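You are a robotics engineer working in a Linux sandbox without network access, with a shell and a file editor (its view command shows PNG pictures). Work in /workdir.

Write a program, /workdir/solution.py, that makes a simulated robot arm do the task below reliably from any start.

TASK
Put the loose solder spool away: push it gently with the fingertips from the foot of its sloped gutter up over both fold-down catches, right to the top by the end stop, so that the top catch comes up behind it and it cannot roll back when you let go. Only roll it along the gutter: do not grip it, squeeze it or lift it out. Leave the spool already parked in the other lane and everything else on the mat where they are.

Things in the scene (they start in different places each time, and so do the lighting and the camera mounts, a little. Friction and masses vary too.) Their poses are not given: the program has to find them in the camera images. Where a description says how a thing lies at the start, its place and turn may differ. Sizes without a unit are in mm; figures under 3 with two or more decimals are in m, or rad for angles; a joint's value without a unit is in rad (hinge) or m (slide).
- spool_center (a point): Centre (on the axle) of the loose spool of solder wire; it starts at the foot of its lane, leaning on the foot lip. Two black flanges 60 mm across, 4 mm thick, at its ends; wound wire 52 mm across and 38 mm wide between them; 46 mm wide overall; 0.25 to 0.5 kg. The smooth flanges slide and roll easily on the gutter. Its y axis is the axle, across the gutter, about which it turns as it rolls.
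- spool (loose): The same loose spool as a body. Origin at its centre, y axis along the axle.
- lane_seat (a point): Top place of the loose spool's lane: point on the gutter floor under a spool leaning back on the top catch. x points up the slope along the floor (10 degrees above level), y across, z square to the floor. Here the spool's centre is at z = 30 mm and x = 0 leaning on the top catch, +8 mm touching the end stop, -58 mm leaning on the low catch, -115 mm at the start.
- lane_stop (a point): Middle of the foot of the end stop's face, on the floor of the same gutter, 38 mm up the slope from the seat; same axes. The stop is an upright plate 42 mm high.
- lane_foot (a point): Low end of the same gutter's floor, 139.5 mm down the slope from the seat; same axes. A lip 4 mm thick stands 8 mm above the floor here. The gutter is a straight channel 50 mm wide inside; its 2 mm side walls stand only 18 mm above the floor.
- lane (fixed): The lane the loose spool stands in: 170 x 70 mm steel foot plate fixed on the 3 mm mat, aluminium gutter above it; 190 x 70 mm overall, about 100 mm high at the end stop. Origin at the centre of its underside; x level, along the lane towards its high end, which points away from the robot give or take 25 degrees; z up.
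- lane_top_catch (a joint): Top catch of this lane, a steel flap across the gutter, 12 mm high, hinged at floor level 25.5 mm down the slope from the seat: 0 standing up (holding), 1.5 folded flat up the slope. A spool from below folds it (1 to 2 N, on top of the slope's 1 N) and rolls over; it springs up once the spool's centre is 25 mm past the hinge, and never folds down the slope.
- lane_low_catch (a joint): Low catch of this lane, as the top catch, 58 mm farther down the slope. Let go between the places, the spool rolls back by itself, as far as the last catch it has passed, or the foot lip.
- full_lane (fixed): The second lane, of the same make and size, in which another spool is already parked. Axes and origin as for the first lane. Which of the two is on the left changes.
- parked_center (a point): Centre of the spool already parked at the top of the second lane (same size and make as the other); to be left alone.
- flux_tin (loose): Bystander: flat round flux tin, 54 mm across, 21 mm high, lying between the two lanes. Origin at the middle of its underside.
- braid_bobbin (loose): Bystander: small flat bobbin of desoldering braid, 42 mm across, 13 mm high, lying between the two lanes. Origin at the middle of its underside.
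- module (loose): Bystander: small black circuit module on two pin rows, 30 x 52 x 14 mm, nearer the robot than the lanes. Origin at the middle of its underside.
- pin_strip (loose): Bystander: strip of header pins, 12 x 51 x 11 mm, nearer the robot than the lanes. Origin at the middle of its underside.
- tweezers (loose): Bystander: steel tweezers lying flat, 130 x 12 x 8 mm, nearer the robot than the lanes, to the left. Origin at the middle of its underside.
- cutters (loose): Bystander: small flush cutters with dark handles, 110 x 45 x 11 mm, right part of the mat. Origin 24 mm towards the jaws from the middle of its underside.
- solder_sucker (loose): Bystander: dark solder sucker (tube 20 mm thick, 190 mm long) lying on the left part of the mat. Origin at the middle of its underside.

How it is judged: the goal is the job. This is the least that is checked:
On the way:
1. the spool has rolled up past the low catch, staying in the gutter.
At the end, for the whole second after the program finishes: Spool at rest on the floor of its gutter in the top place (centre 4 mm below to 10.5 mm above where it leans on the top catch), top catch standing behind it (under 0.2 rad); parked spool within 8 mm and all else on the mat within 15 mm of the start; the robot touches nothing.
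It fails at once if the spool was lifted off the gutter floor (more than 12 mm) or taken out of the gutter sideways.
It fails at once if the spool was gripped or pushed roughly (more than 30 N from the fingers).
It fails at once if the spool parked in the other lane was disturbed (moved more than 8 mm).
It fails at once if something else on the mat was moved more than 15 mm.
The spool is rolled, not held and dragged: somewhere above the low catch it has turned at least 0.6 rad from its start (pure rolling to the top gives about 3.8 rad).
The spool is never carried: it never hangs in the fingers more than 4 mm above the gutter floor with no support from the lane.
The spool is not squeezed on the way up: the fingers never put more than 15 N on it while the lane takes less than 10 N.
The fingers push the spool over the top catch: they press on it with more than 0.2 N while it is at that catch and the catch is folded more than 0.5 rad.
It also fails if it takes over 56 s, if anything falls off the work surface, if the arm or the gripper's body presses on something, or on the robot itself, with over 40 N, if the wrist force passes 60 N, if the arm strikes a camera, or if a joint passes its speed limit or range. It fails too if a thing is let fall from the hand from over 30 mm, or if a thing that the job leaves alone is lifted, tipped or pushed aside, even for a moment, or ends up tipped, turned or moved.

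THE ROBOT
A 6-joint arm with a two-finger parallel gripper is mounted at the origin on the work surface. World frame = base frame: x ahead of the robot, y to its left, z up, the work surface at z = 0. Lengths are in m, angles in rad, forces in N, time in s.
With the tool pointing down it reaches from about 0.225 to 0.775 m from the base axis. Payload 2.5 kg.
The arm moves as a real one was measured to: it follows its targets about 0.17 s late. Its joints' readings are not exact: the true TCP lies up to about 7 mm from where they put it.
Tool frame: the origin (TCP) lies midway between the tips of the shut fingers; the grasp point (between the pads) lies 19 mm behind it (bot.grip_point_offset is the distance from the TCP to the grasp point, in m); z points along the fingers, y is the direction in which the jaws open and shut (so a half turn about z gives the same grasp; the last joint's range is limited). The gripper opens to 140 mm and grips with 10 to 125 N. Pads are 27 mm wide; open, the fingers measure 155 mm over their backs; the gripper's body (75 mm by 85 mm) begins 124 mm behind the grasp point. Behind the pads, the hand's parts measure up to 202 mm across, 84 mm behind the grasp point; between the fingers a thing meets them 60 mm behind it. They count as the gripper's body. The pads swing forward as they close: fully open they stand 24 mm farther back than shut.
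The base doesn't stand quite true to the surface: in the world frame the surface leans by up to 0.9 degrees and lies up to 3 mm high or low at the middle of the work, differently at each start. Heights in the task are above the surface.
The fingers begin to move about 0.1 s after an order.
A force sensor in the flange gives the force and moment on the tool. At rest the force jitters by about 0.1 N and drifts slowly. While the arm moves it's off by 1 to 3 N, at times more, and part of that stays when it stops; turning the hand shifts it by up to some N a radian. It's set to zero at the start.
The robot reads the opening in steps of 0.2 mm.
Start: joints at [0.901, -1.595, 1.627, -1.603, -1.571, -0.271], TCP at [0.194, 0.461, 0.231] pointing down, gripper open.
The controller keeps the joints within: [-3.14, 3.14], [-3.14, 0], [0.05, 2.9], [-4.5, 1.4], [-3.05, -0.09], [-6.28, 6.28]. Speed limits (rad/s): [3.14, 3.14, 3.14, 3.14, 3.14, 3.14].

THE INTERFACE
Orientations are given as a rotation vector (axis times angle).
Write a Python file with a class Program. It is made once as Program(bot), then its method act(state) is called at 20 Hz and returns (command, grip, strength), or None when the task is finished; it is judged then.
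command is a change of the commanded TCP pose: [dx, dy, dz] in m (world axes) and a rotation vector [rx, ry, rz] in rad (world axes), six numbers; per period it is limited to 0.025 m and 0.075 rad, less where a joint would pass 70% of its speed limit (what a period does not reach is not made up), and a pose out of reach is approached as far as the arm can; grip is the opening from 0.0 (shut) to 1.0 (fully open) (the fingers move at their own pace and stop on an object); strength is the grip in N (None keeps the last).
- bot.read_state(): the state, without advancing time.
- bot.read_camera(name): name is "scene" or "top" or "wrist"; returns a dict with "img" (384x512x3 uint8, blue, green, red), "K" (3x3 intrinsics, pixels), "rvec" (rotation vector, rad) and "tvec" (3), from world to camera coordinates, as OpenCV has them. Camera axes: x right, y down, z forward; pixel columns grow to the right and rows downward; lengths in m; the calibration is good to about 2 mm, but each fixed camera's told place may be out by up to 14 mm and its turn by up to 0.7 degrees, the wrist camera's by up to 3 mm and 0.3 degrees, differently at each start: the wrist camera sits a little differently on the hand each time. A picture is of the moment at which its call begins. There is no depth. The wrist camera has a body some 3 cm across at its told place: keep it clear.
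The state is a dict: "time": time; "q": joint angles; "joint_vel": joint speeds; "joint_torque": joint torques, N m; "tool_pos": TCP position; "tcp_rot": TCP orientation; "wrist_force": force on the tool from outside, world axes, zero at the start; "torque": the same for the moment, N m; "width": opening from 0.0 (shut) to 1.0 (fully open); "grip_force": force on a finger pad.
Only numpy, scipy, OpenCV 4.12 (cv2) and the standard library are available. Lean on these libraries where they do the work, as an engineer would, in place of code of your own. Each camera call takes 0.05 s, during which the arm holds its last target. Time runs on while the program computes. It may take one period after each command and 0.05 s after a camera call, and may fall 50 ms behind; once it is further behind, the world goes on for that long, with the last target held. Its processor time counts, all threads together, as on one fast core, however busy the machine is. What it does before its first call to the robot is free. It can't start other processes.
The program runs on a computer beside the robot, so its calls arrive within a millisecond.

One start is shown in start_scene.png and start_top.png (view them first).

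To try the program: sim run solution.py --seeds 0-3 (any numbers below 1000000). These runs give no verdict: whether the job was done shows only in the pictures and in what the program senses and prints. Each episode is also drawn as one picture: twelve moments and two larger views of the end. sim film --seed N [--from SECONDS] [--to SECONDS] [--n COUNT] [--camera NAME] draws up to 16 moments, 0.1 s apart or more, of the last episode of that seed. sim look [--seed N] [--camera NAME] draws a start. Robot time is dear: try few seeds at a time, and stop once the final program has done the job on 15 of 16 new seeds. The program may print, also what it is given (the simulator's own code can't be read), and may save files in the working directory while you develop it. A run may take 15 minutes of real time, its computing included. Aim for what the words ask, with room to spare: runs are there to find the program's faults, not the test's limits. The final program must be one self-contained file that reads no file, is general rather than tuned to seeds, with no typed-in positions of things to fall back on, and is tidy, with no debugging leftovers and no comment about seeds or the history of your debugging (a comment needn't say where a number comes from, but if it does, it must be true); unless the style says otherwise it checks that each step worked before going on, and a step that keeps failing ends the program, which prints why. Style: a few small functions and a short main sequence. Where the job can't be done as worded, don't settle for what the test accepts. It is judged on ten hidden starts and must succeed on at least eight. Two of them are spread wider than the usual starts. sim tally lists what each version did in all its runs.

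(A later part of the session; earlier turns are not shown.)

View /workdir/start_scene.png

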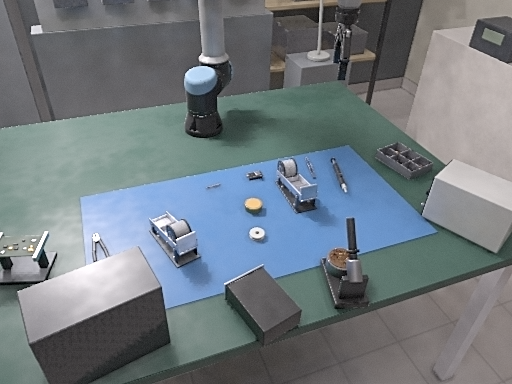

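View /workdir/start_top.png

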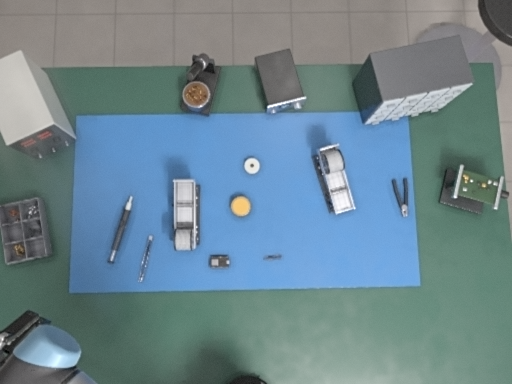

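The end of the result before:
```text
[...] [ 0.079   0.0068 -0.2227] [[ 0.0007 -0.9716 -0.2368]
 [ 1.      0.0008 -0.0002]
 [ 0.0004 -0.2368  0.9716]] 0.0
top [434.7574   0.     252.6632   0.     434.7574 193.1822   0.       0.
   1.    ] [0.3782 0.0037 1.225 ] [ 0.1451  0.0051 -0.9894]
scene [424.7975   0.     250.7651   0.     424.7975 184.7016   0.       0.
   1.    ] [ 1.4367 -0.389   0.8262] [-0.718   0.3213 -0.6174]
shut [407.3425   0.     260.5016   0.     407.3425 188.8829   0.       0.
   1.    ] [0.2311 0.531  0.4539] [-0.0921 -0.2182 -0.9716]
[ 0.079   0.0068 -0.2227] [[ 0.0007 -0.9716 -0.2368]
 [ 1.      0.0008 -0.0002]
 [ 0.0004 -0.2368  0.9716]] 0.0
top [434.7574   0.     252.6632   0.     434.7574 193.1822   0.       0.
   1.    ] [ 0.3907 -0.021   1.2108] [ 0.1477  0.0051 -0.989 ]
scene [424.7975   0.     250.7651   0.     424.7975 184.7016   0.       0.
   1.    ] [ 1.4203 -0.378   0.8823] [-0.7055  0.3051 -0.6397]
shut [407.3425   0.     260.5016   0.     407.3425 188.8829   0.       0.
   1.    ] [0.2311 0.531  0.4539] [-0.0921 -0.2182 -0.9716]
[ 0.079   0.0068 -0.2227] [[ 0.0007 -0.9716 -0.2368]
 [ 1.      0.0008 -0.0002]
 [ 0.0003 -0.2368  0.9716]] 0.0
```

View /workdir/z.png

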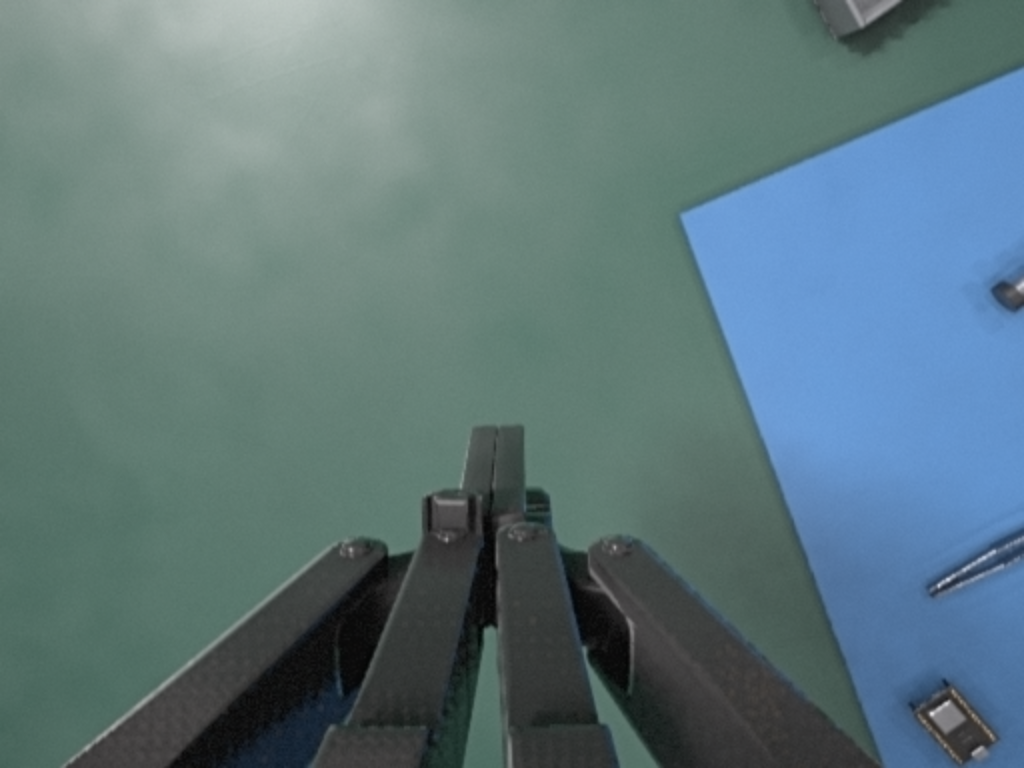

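```bash
cd /workdir; cat > coarse.py <<'E'
import cv2,numpy as np
def project(shot,P):
    return cv2.projectPoints(np.asarray(P,float).reshape(-1,3),np.asarray(shot['rvec'],float),np.asarray(shot['tvec'],float),np.asarray(shot['K'],float),None)[0].reshape(np.shape(P)[:-1]+(2,))
def find_lanes(shot):
    step=0.002
    xs,ys=np.arange(0.15,0.95,step),np.arange(-0.6,0.6,step)
    X,Y=np.meshgrid(xs,ys,indexing='ij')
    uv=project(shot,np.dstack([X,Y,np.full_like(X,0.06)])).astype(np.float32)
    plan=cv2.remap(shot['img'],uv,None,cv2.INTER_LINEAR).astype(np.float32)
    b,g,r=cv2.split(plan)
    mat=np.clip((np.minimum((b-r)/2.5,b-g)/(b+10)-0.06)/0.06,0,1)
    u,v=np.meshgrid(*[np.arange(-65,66)*step]*2,indexing='ij')
    yaws=np.radians(np.arange(-45,46,3)); S=[]
    for yaw in yaws:
        a,c=abs(u*np.cos(yaw)+v*np.sin(yaw)),abs(v*np.cos(yaw)-u*np.sin(yaw))
        body=(a<0.092)&(c<0.028); ring=(a<0.115)&(c<0.055)&((a>0.097)|(c>0.038))
        S.append(cv2.filter2D(mat,-1,(ring/ring.sum()-body/body.sum()).astype(np.float32)))
    S=np.array(S); out=[]
    for _ in range(3):
        k,i,j=np.unravel_index(S.argmax(),S.shape)
        out.append((xs[i],ys[j],yaws[k],S[k,i,j]))
        S[:,np.hypot(X-xs[i],Y-ys[j])<0.11]=-1
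    return out,plan,mat
if __name__=='__main__':
    import pickle,time
    T=[]
    for i in range(4):
        d=pickle.load(open(f'data/p0_{i}.pkl','rb'));t=time.process_time();o,plan,mat=find_lanes(d['top']);print(np.round(o,3),time.process_time()-t)
        T.append(np.hstack([plan,np.dstack([mat*255]*3)])[::-1,::-1])
    cv2.imwrite('z.png',np.vstack(T))
E
python3 coarse.py
```

View /workdir/z.png

```text
[[ 0.65  -0.134 -0.209  0.991]
 [ 0.598  0.16  -0.314  0.989]
 [ 0.512 -0.486  0.     0.404]] 0.54526264
[[ 0.608 -0.128  0.     0.987]
 [ 0.65   0.07  -0.157  0.982]
 [ 0.616  0.478  0.     0.418]] 0.3834121039999999
[[ 0.614  0.312 -0.105  0.964]
 [ 0.492 -0.278  0.367  0.951]
 [ 0.612  0.504  0.     0.426]] 0.386012789
[[ 0.614 -0.184  0.209  0.993]
 [ 0.564  0.082 -0.367  0.993]
 [ 0.632  0.49   0.     0.442]] 0.3803507210000001
[ WARN:0@1.596] global loadsave.cpp:1063 imwrite_ Unsupported depth image for selected encoder is fallbacked to CV_8U.
```

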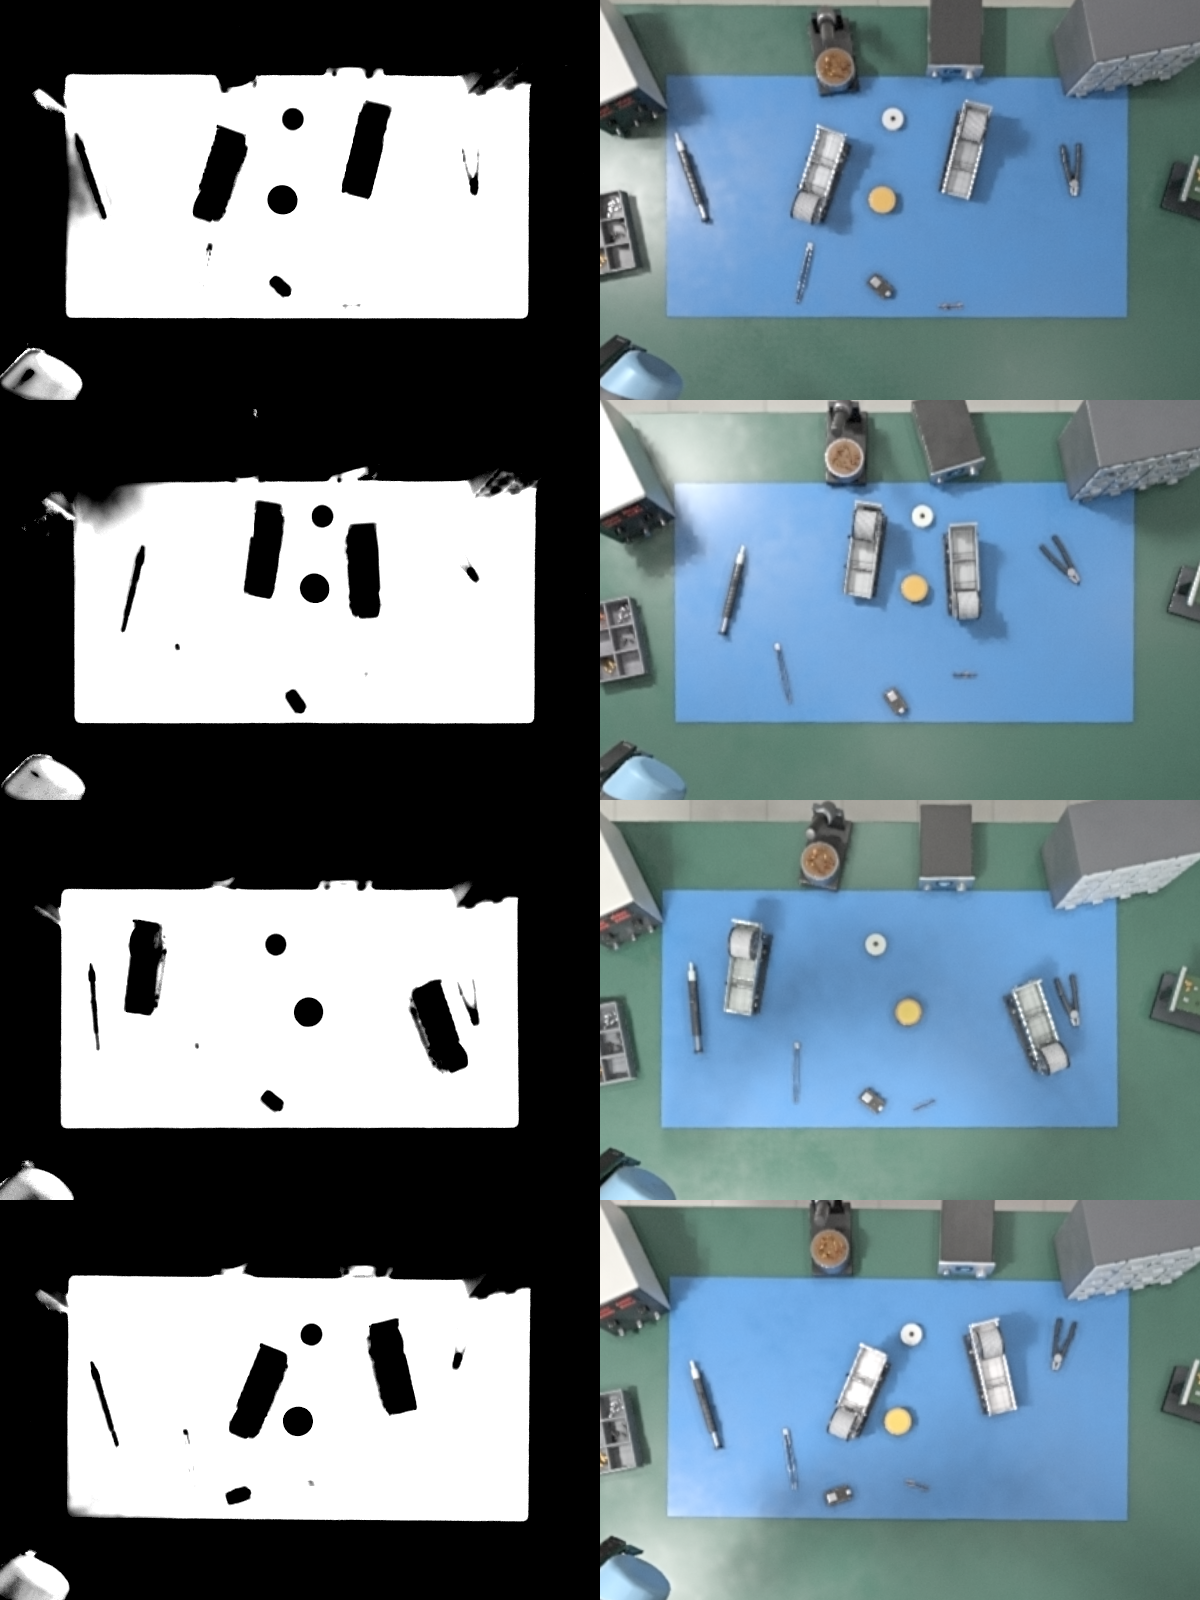

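```bash
cd /workdir; cat > probe1.py <<'E'
import pickle,numpy as np,cv2
from scipy.spatial.transform import Rotation as Rot
E
sed -n '2,/return out,plan/p' coarse.py >> probe1.py
cat >> probe1.py <<'E'
class Program:
    def __init__(s,bot):
        s.bot=bot; s.st=bot.read_state(); s.p=s.st['tool_pos'].copy(); s.R=Rot.from_rotvec(s.st['tcp_rot']); s.grip=1.0; s.g=s.main(); s.log=[]
    def act(s,st):
        s.st=st; s.log.append((st,s.p.copy())); c=next(s.g,None)
        return None if c is None else (c,s.grip,20)
    def move(s,p,R,v=0.25,w=0.9):
        d=p-s.p; r=(R*s.R.inv()).as_rotvec()
        n=int(np.ceil(max(np.linalg.norm(d)/v,np.linalg.norm(r)/w,0.4)*1.57/0.05))
        for f in np.diff((1-np.cos(np.linspace(0,np.pi,n+1)))/2):
            s.p=s.p+d*f; yield np.r_[d*f,r*f]
        s.R=R
        for _ in range(10): yield np.zeros(6)
    def main(s):
        D={c:s.bot.read_camera(c) for c in('top','scene')}; L=find_lanes(D['top'])[0][:2]; D['lanes']=L; D['views']=[]
        L.sort(key=lambda l:-l[1])
        for x,y,yaw,_ in L:
            Z=Rot.from_euler('z',yaw); down=Z*Rot.from_euler('x',np.pi); c=np.array([x,y,0.06]); V=[]
            for rx,ry in((0,0),(25,0),(0,-25)):
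                R=Z*Rot.from_euler('xy',[rx,ry],degrees=True)*Rot.from_euler('x',np.pi)
                yield from s.move(c-R.apply([0,0,0.125 if rx or ry else 0.11]),R)
                V.append((s.bot.read_camera('wrist'),s.st)); print(np.round(s.st['tool_pos']-s.p,4),s.st['wrist_force'].round(2),s.st['q'].round(2))
            D['views'].append(V)
        D['log']=s.log
        pickle.dump(D,open(f'data/p1_{int(abs(L[0][1])*1000)}.pkl','wb'))
E
sim run probe1.py --seeds 0-2; ls data
python3 -c "
import pickle,numpy as np,cv2,glob
T=[]
for f in sorted(glob.glob('data/p1_*')):
  d=pickle.load(open(f,'rb'))
  for V in d['views']: T.append(np.hstack([v[0]['img'] for v in V]))
cv2.imwrite('z.png',np.vstack(T))
"
```

View /workdir/z.png

```text
seed 0: ran (14.18 s, 0.43 s of it while the program computed)
  peaks (forces smoothed over 0.04 s; joint_speed as a share of its limit): {'wrist_N': 1.18, 'joint_speed': 0.46}
  printed:
    [-0.  0.  0.] [ 4.7  -6.59 -0.18] [-0.09 -1.41  1.59 -1.75 -1.57  0.27]
    [-0.  0. -0.] [ 4.99 -6.56  0.88] [-0.48 -1.56  1.81 -1.77 -1.14 -0.12]
    [ 0. -0.  0.] [ 4.81 -7.07  2.39] [ 0.05 -1.74  2.1  -2.33 -1.74  0.38]
    [-0.  0.  0.] [ 4.07 -3.56  0.08] [-0.5  -1.24  1.37 -1.7  -1.57 -0.71]
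    [ 0. -0. -0.] [ 4.28 -2.95  0.23] [-0.7  -0.92  0.87 -1.17 -1.31 -0.96]
    [ 0. -0.  0.] [ 4.41 -3.48  2.67] [-0.78 -1.59  1.93 -2.15 -1.21 -0.94]
seed 1: ran (15.56 s, 0.41 s of it while the program computed)
  peaks (forces smoothed over 0.04 s; joint_speed as a share of its limit): {'wrist_N': 1.18, 'joint_speed': 0.41}
  printed:
    [-0. -0.  0.] [-4.62  0.66 -0.17] [ 0.27 -1.12  1.2  -1.65 -1.57  0.38]
    [ 0. -0.  0.] [-4.63 -0.81 -1.53] [-0.03 -1.31  1.55 -1.84 -1.14  0.08]
    [-0. -0. -0.] [-5.36  0.48 -1.08] [ 0.42 -1.44  1.79 -2.31 -1.78  0.48]
    [ 0.  0. -0.] [-2.8  -0.37  0.12] [-0.75 -1.42  1.6  -1.75 -1.57 -1.12]
    [ 0. -0. -0.] [-2.61 -1.32 -1.74] [-0.87 -0.99  0.97 -1.14 -1.43 -1.27]
    [ 0. -0. -0.] [-3.89 -0.97 -1.09] [-1.14 -1.65  1.92 -1.87 -1.14 -1.5 ]
seed 2: ran (14.26 s, 0.46 s of it while the program computed)
  peaks (forces smoothed over 0.04 s; joint_speed as a share of its limit): {'wrist_N': 1.17, 'joint_speed': 0.4}
  printed:
    [ 0. -0.  0.] [-1.87 -1.02  0.27] [ 0.04 -1.29  1.44 -1.72 -1.57  0.36]
    [0. 0. 0.] [-1.85 -0.8  -0.69] [-0.3  -1.47  1.73 -1.84 -1.13  0.01]
    [0. 0. 0.] [-2.12 -1.06 -0.12] [ 0.2  -1.6   1.97 -2.32 -1.78  0.48]
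    [ 0.  0. -0.] [-1.9  -0.78  0.21] [-0.41 -1.18  1.29 -1.68 -1.57 -0.2 ]
    [ 0.  0. -0.] [-1.51 -0.87 -0.57] [-0.69 -1.11  1.2  -1.45 -1.19 -0.52]
    [0. 0. 0.] [-1.63 -1.07 -0.05] [-0.49 -1.59  1.97 -2.37 -1.45 -0.26]
seed 0 drawn, picture: /workdir/pics/film_7_0.png
seed 1 drawn, picture: /workdir/pics/film_7_1.png
seed 2 drawn, picture: /workdir/pics/film_7_2.png
3 run
p0_0.pkl
p0_1.pkl
p0_2.pkl
p0_3.pkl
p1_160.pkl
p1_312.pkl
p1_82.pkl
```

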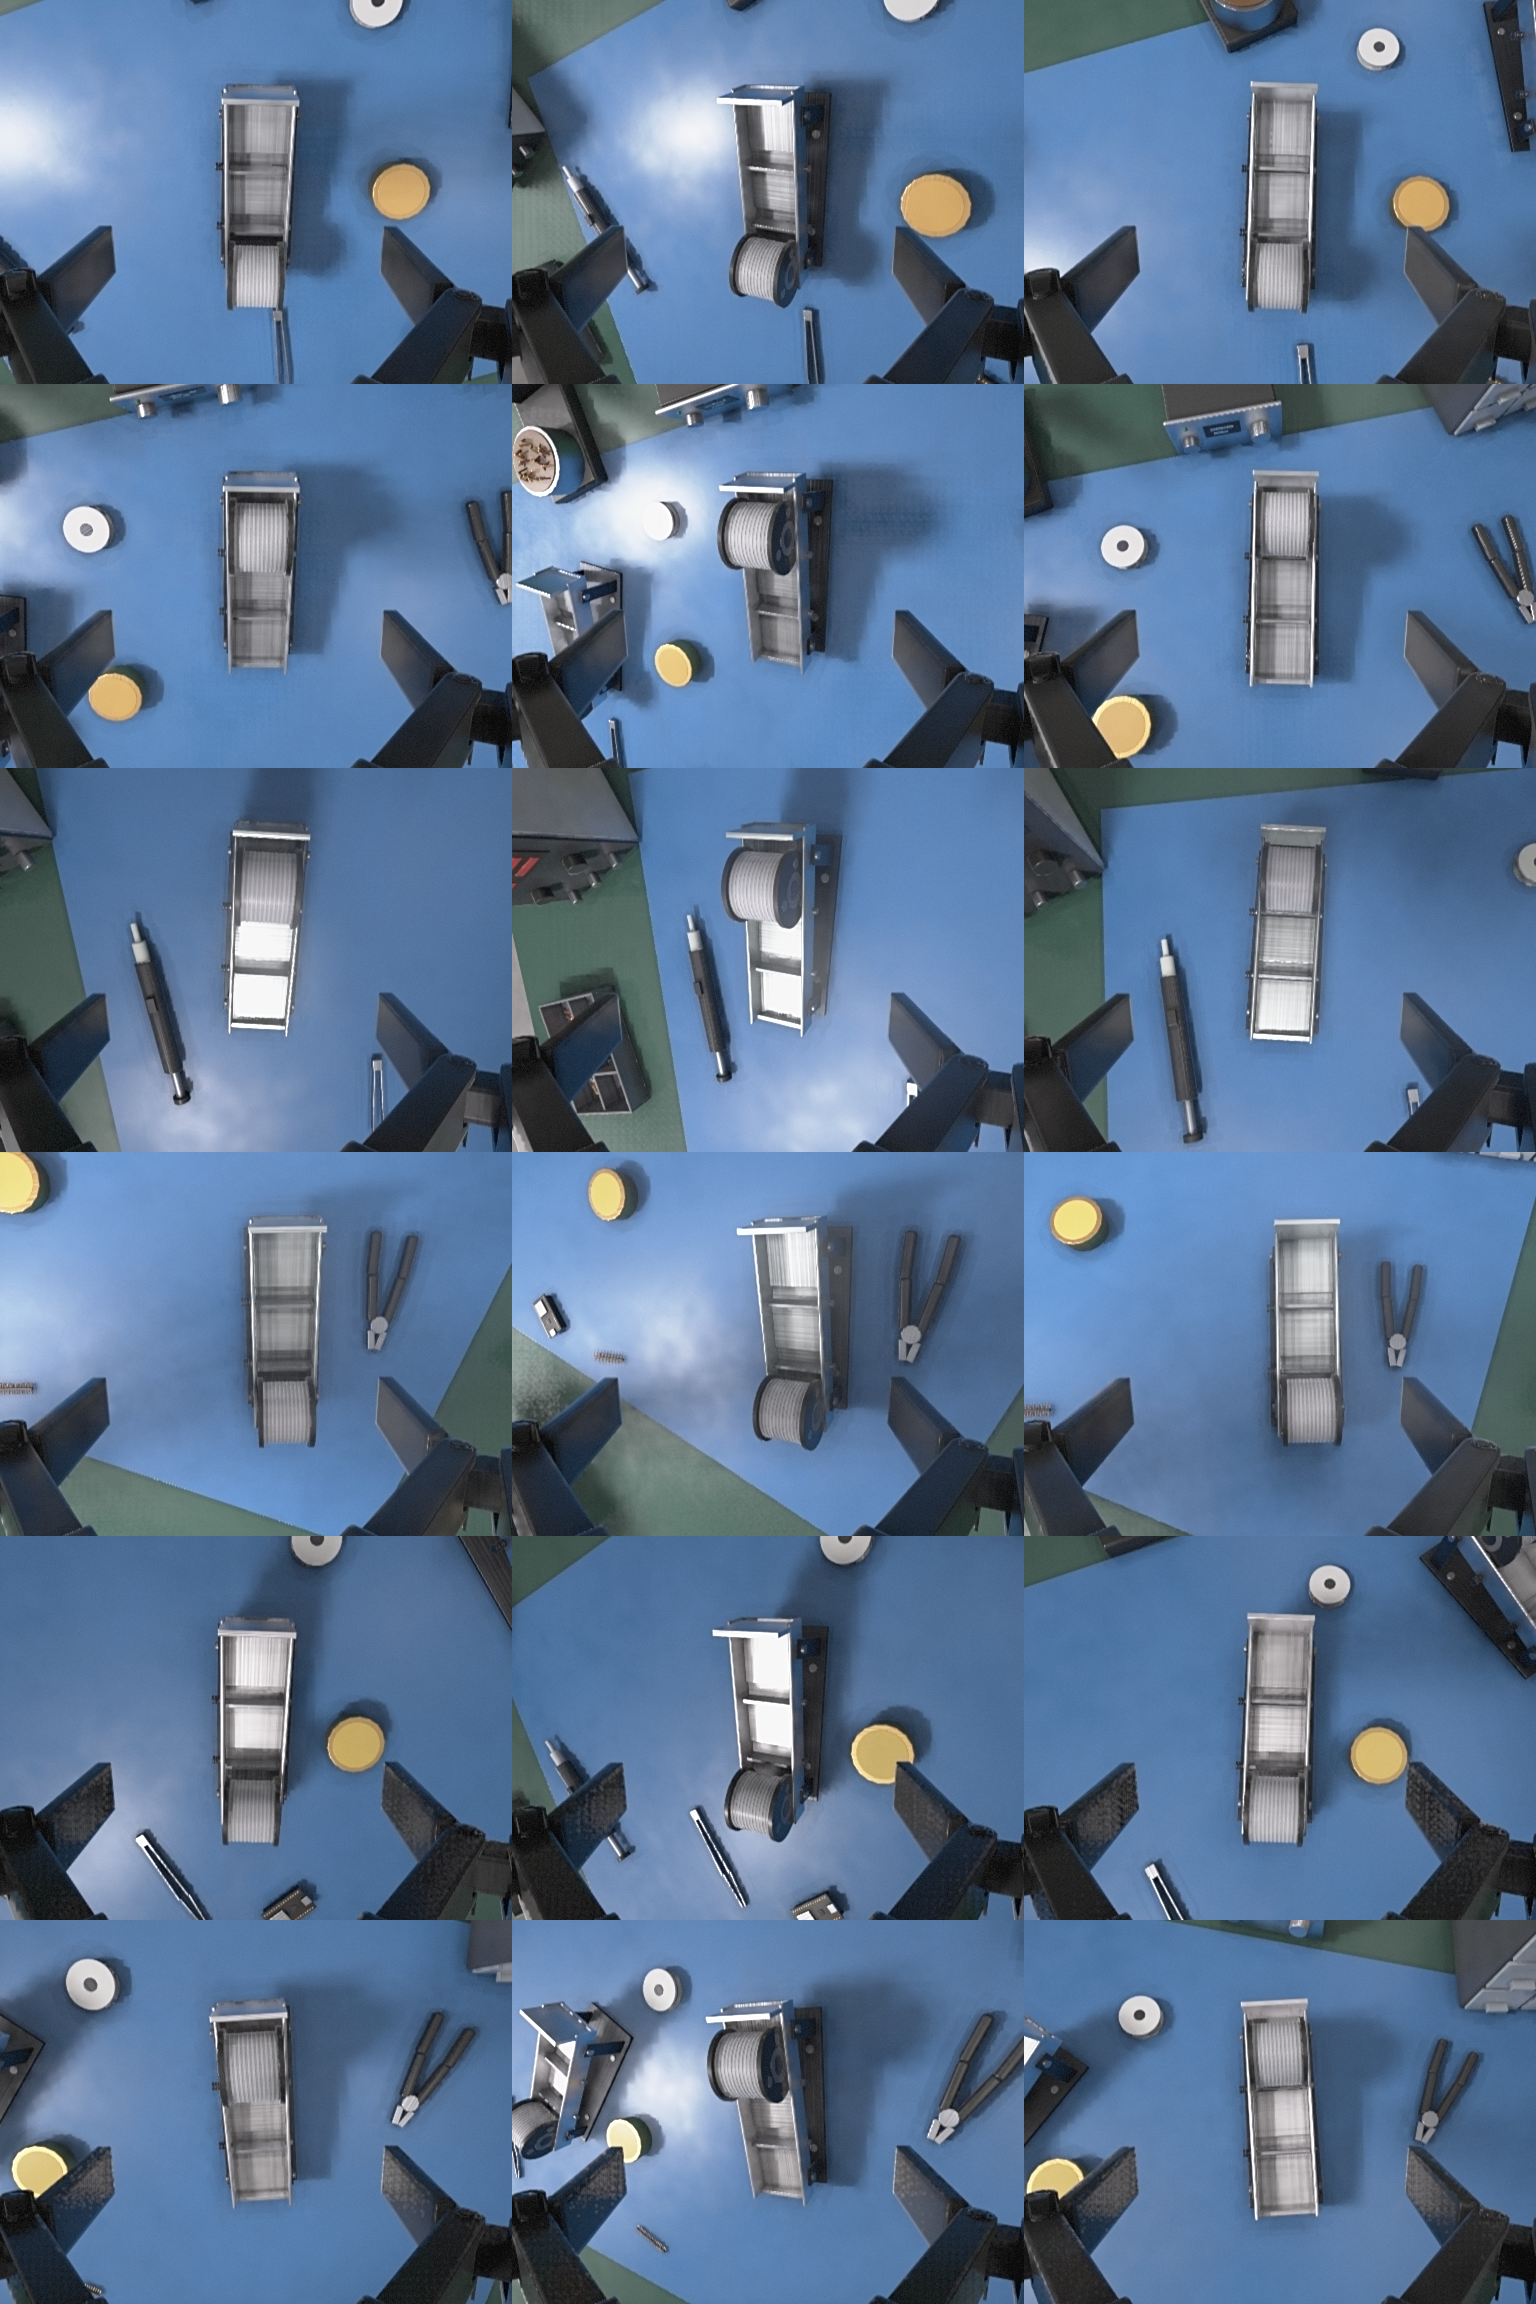

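```bash
cd /workdir; python3 -c "
import pickle,numpy as np,cv2,glob
T=[]
for f,k in (('data/p1_160.pkl',0),('data/p1_312.pkl',1)):
  d=pickle.load(open(f,'rb'))
  T.append(np.hstack([v[0]['img'][50:320,190:350] for v in d['views'][k]]))
cv2.imwrite('z.png',cv2.resize(np.vstack(T),None,fx=3.5,fy=3.5,interpolation=cv2.INTER_CUBIC))
"
```

View /workdir/z.png

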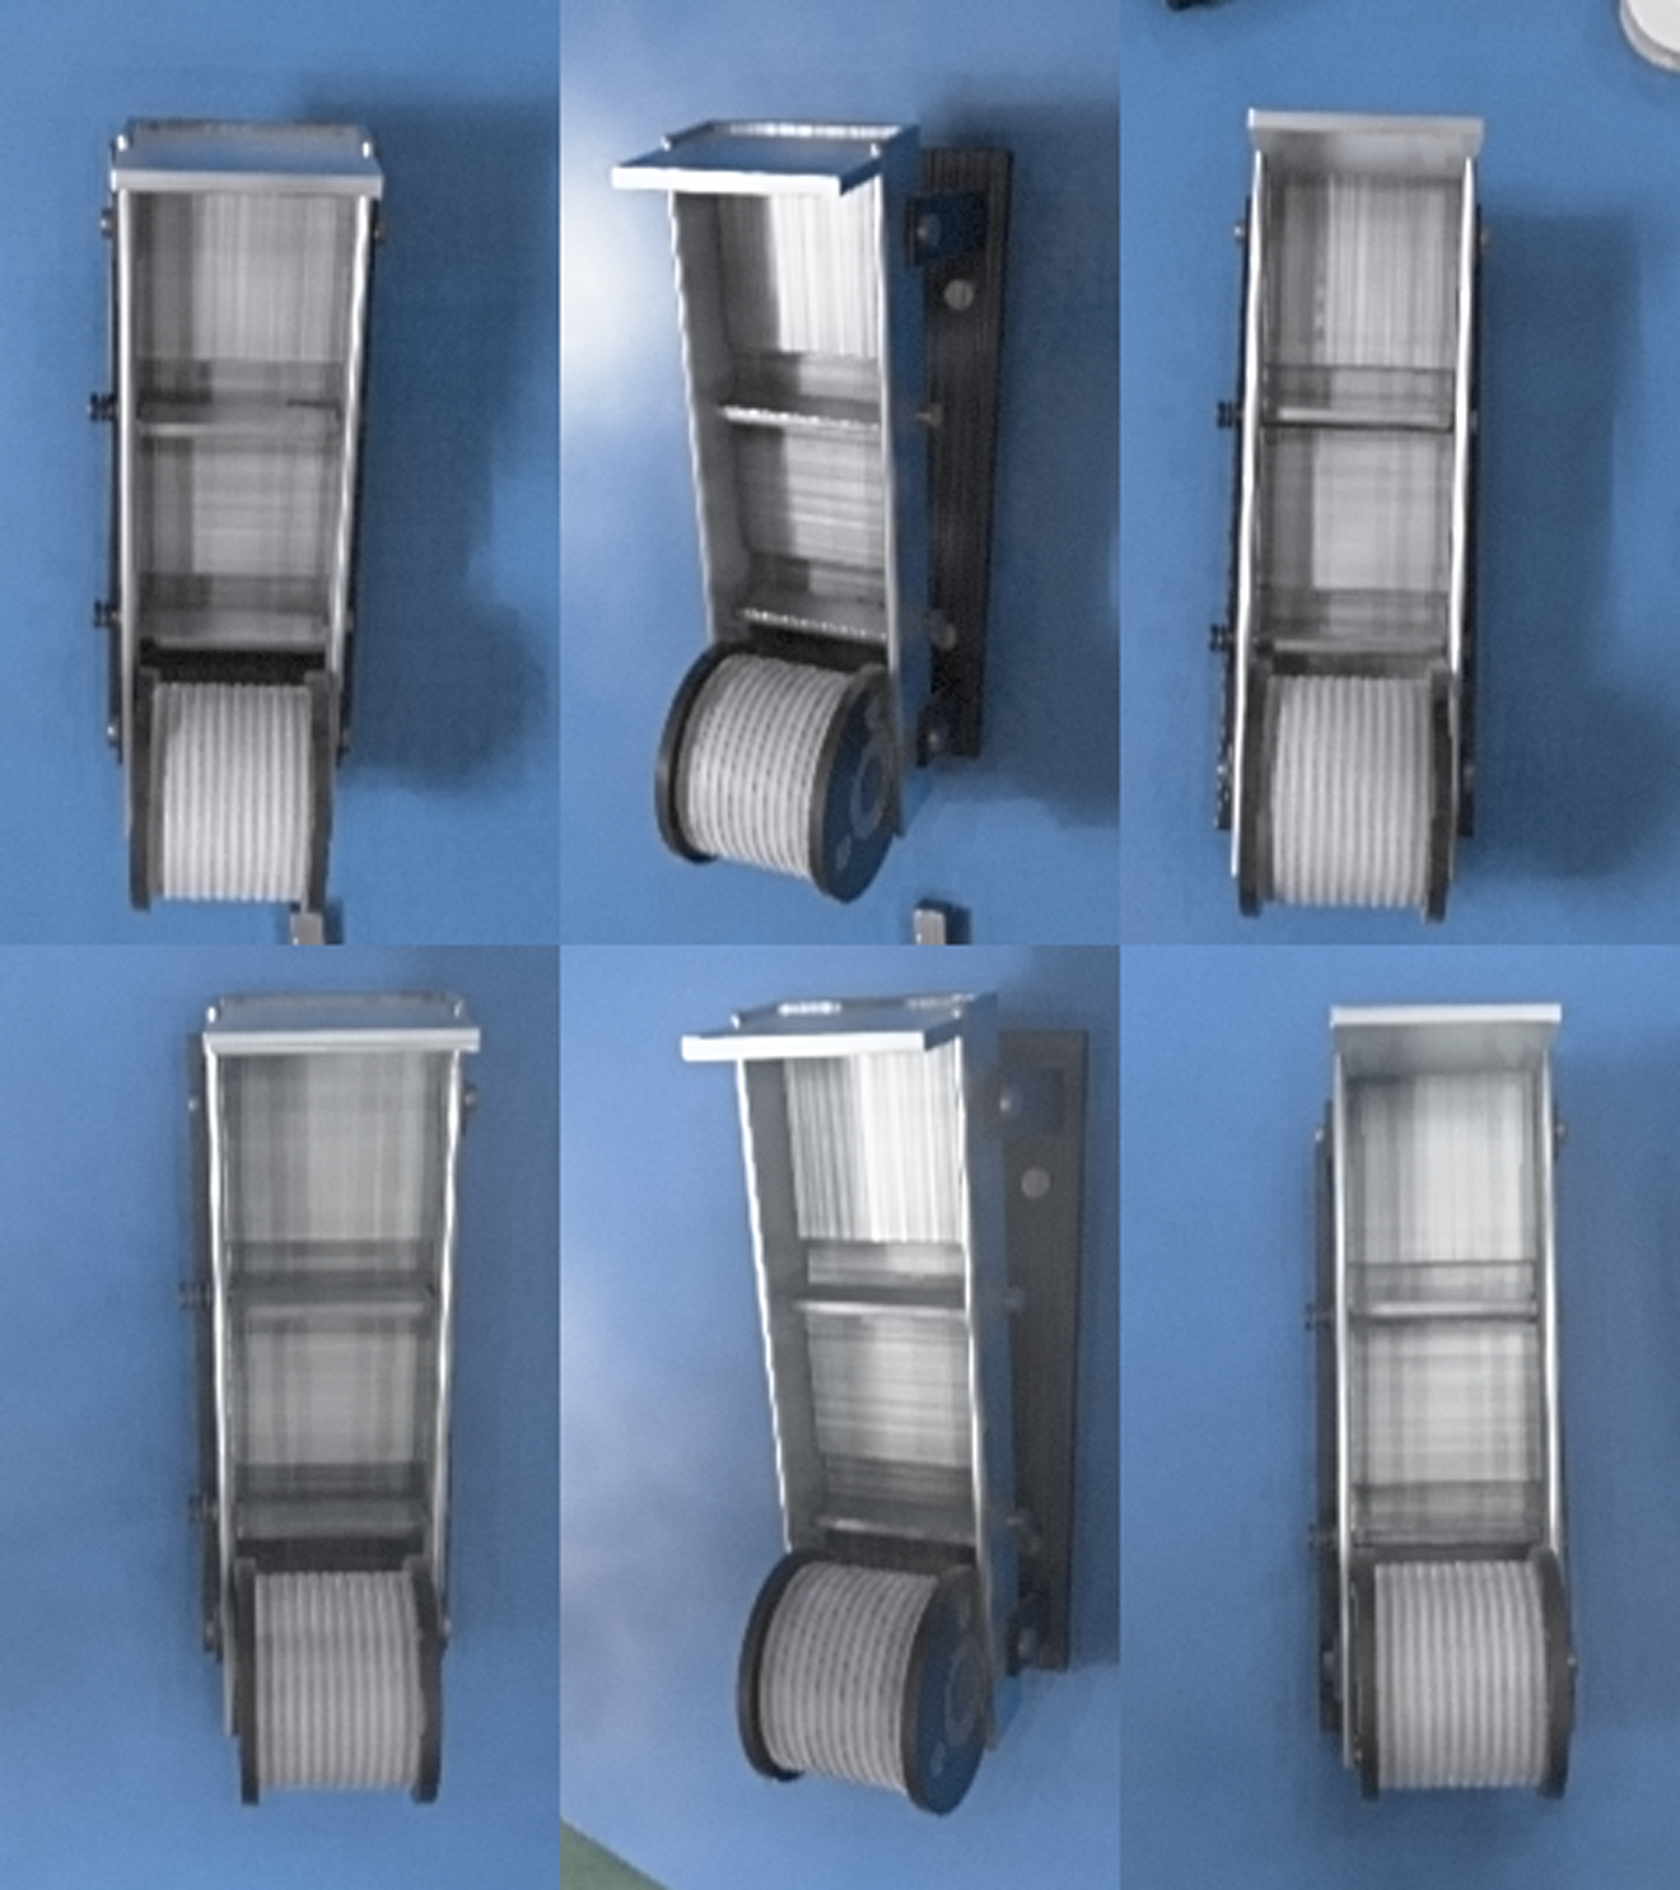

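```bash
cd /workdir; cat > fit.py <<'E'
import cv2,numpy as np,pickle,glob,time
from scipy.spatial.transform import Rotation as Rot
from scipy.optimize import minimize
from scipy.ndimage import map_coordinates
SLOPE=np.radians(10); MM=1e-3
def lane_axes(yaw): return Rot.from_euler('ZY',[yaw,-SLOPE])
def project(shot,P):
    c=(P@cv2.Rodrigues(np.asarray(shot['rvec'],float))[0].T+shot['tvec'])@np.asarray(shot['K']).T
    return c[...,:2]/c[...,2:]
def gutter_pairs(x0,x1):
    pr=[]
    for x in np.linspace(x0,x1,14):
        for y in(-26,26):
            for d in(-2.5,2.5): pr.append([(x,y,18),(x,y+d,18)])
    for y in np.linspace(-24,24,12):
        pr+=[[(41,y,42),(43.5,y,42)],[(39,y,42),(36.5,y,42)]]
    return np.array(pr,float)*MM
def spool_pairs(eye):
    a0=np.arctan2(eye[0],eye[2]); pr=[]
    def at(a,r,y): return (r*np.sin(a),y,r*np.cos(a))
    for a in a0+np.linspace(-1,1,12):
        for s in(-1,1): pr.append([at(a,26,s*16),at(a,30,s*21)])
    half=np.arccos(0.026/np.hypot(eye[0],eye[2]))
    for y in np.linspace(-15,15,12):
        for s in(-1,1): pr.append([at(a0+s*half,24.5,y),at(a0+s*half,27.5,y)])
    return np.array(pr)*MM
def contrast(shot,img,P):
    uv=project(shot,P); v=map_coordinates(img,[uv[...,1],uv[...,0]],order=1,mode='nearest')
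    return np.tanh((v[...,0]-v[...,1])/0.6).mean(-1)
def eye_of(shot): return -Rot.from_rotvec(shot['rvec']).inv().apply(shot['tvec'])
def prep(shot,b): return cv2.GaussianBlur(np.log(shot['img'][...,2].astype(np.float32)+20),(0,0),b)
def fit(shots,pose,sx):
    centre=np.array([sx,0,0.03]); g=gutter_pairs(*((-80,30) if sx<-0.1 else(-140,-35)))
    models=[np.concatenate([g,centre+spool_pairs(lane_axes(pose[3]).inv().apply(eye_of(s)-pose[:3])-centre)]) for s in shots]
    def score(poses,imgs):
        poses=np.atleast_2d(poses); R=Rot.from_euler('ZY',np.c_[poses[:,3],np.full(len(poses),-SLOPE)]).as_matrix()
        return np.mean([contrast(s,i,(m.reshape(-1,3)@R.transpose(0,2,1)+poses[:,None,:3]).reshape(len(poses),-1,2,3)) for s,i,m in zip(shots,imgs,models)],0)
    from scipy.optimize import differential_evolution as de
    imgs=[prep(s,1.0) for s in shots]
    span=np.array([.03,.03,.015,.14])
    r=de(lambda p:-score(p.T,imgs),np.c_[pose-span,pose+span],vectorized=True,updating='deferred',seed=0,popsize=40,maxiter=60,tol=0.005,polish=False)
    return r.x,-r.fun,models
if __name__=='__main__':
    np.set_printoptions(precision=4,suppress=True);T=[]
    for f in sorted(glob.glob('data/p1_*')):
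        d=pickle.load(open(f,'rb'));row=[]
        for L,V in zip(d['lanes'],d['views']):
            shots=[v[0] for v in V]; p0=np.array([L[0]+.05*np.cos(L[2]),L[1]+.05*np.sin(L[2]),.055,L[2]]); res=[]
            for sx in(-.115,0):
                t=time.process_time();r=fit(shots,p0,sx);res.append(r);print(f,sx,r[0],r[0]-p0,round(r[1],3),round(time.process_time()-t,2))
            p,sc,M=max(res,key=lambda r:r[1]); sx=-.115 if res[0][1]>res[1][1] else 0
            for sub in([0,1],[0,2],[1,2],[0],[2]): r=fit([shots[i] for i in sub],p0,sx);print('     ',sub,r[0]-p,round(r[1],3))
            if sx<0:
              for s,m in zip(shots,M):
                im=cv2.resize(s['img'],None,fx=3,fy=3,interpolation=cv2.INTER_CUBIC)
                uv=(project(s,lane_axes(p[3]).apply(m.reshape(-1,3))+p[:3]).reshape(-1,2,2)+.5)*3-.5
                for a,b in uv: cv2.circle(im,tuple(np.int32(a.round())),1,(0,0,255),-1);cv2.circle(im,tuple(np.int32(b.round())),1,(0,255,0),-1)
                row.append(im[170:960,570:1050])
        T.append(np.hstack(row))
    cv2.imwrite('z.png',np.vstack(T))
E
python3 fit.py
```

View /workdir/z.png

```text
data/p1_160.pkl -0.115 [ 0.6335  0.1438  0.0529 -0.3333] [-0.012  -0.0008 -0.0021 -0.0191] 0.598 0.51
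data/p1_160.pkl 0 [ 0.633   0.1432  0.0529 -0.3476] [-0.0125 -0.0013 -0.0021 -0.0334] 0.296 0.69
      [0, 1] [-0.0003  0.     -0.0002  0.0027] 0.596
      [0, 2] [ 0.0003 -0.0001  0.0011 -0.004 ] 0.654
      [1, 2] [ 0.0001  0.0002 -0.0003  0.0021] 0.567
      [0] [-0.0002 -0.0002  0.0002 -0.0035] 0.675
      [2] [ 0.0007  0.      0.0011 -0.0026] 0.654
data/p1_160.pkl -0.115 [ 0.6844 -0.1478  0.0519 -0.2259] [-0.0145 -0.0034 -0.0031 -0.0164] 0.364 0.62
data/p1_160.pkl 0 [ 0.6841 -0.1484  0.0514 -0.236 ] [-0.0148 -0.004  -0.0036 -0.0266] 0.567 0.67
      [0, 1] [-0.0003  0.0002 -0.001   0.0002] 0.555
      [0, 2] [ 0.0004 -0.0001  0.0007 -0.0006] 0.611
      [1, 2] [ 0.     -0.0001  0.0002  0.0001] 0.553
      [0] [-0.0001  0.     -0.0026 -0.0012] 0.605
      [2] [ 0.002  -0.0001 -0.0023  0.0025] 0.641
data/p1_312.pkl -0.115 [ 0.6746  0.2935  0.0523 -0.1661] [ 0.0109 -0.0133 -0.0027 -0.0613] 0.345 0.77
data/p1_312.pkl 0 [ 0.6747  0.2936  0.052  -0.1651] [ 0.0109 -0.0131 -0.003  -0.0603] 0.51 0.61
      [0, 1] [-0.0002 -0.      0.0001  0.0008] 0.52
      [0, 2] [-0.0005  0.0001  0.0015  0.0002] 0.506
      [1, 2] [ 0.0002  0.0002 -0.0004  0.0013] 0.513
      [0] [-0.0007  0.0001  0.0055  0.0008] 0.525
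      [2] [-0.0004  0.0003  0.0013 -0.0003] 0.505
data/p1_312.pkl -0.115 [ 0.5517 -0.2821  0.0548  0.3842] [ 0.013  -0.0221 -0.0002  0.0177] 0.564 0.57
data/p1_312.pkl 0 [ 0.5664 -0.2769  0.059   0.3788] [ 0.0277 -0.0168  0.004   0.0123] 0.277 0.73
      [0, 1] [0.0006 0.0001 0.001  0.0022] 0.581
      [0, 2] [ 0.0002 -0.0003 -0.0024  0.0018] 0.606
      [1, 2] [-0.0004 -0.0001 -0.0002  0.0004] 0.559
      [0] [0.001  0.0002 0.0008 0.0015] 0.632
      [2] [-0.0006 -0.0006 -0.0015 -0.0021] 0.63
data/p1_82.pkl -0.115 [ 0.602   0.0653  0.0554 -0.394 ] [-0.0087  0.0012  0.0004 -0.0275] 0.585 0.61
data/p1_82.pkl 0 [ 0.6218  0.0561  0.0582 -0.4084] [ 0.0111 -0.008   0.0032 -0.0419] 0.353 0.68
      [0, 1] [-0.0003  0.0002 -0.0004  0.0019] 0.578
      [0, 2] [ 0.0002 -0.0002  0.0018 -0.0038] 0.667
      [1, 2] [ 0.0001  0.0001 -0.0003  0.0018] 0.541
      [0] [ 0.0001 -0.0001  0.0014 -0.002 ] 0.687
      [2] [ 0.0002  0.      0.0019 -0.0048] 0.652
data/p1_82.pkl -0.115 [ 0.6546 -0.1752  0.0559  0.2718] [-0.0083 -0.0016  0.0009  0.0624] 0.367 0.67
data/p1_82.pkl 0 [ 0.6547 -0.1756  0.055   0.264 ] [-0.0082 -0.002   0.      0.0546] 0.534 0.69
      [0, 1] [-0.      0.0002 -0.0003 -0.001 ] 0.506
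      [0, 2] [ 0.0005  0.     -0.0015 -0.0007] 0.586
      [1, 2] [-0.0003 -0.0003  0.0004  0.    ] 0.524
      [0] [ 0.0005 -0.0001 -0.0031 -0.0045] 0.575
      [2] [ 0.001   0.0002 -0.0028  0.0018] 0.611
```

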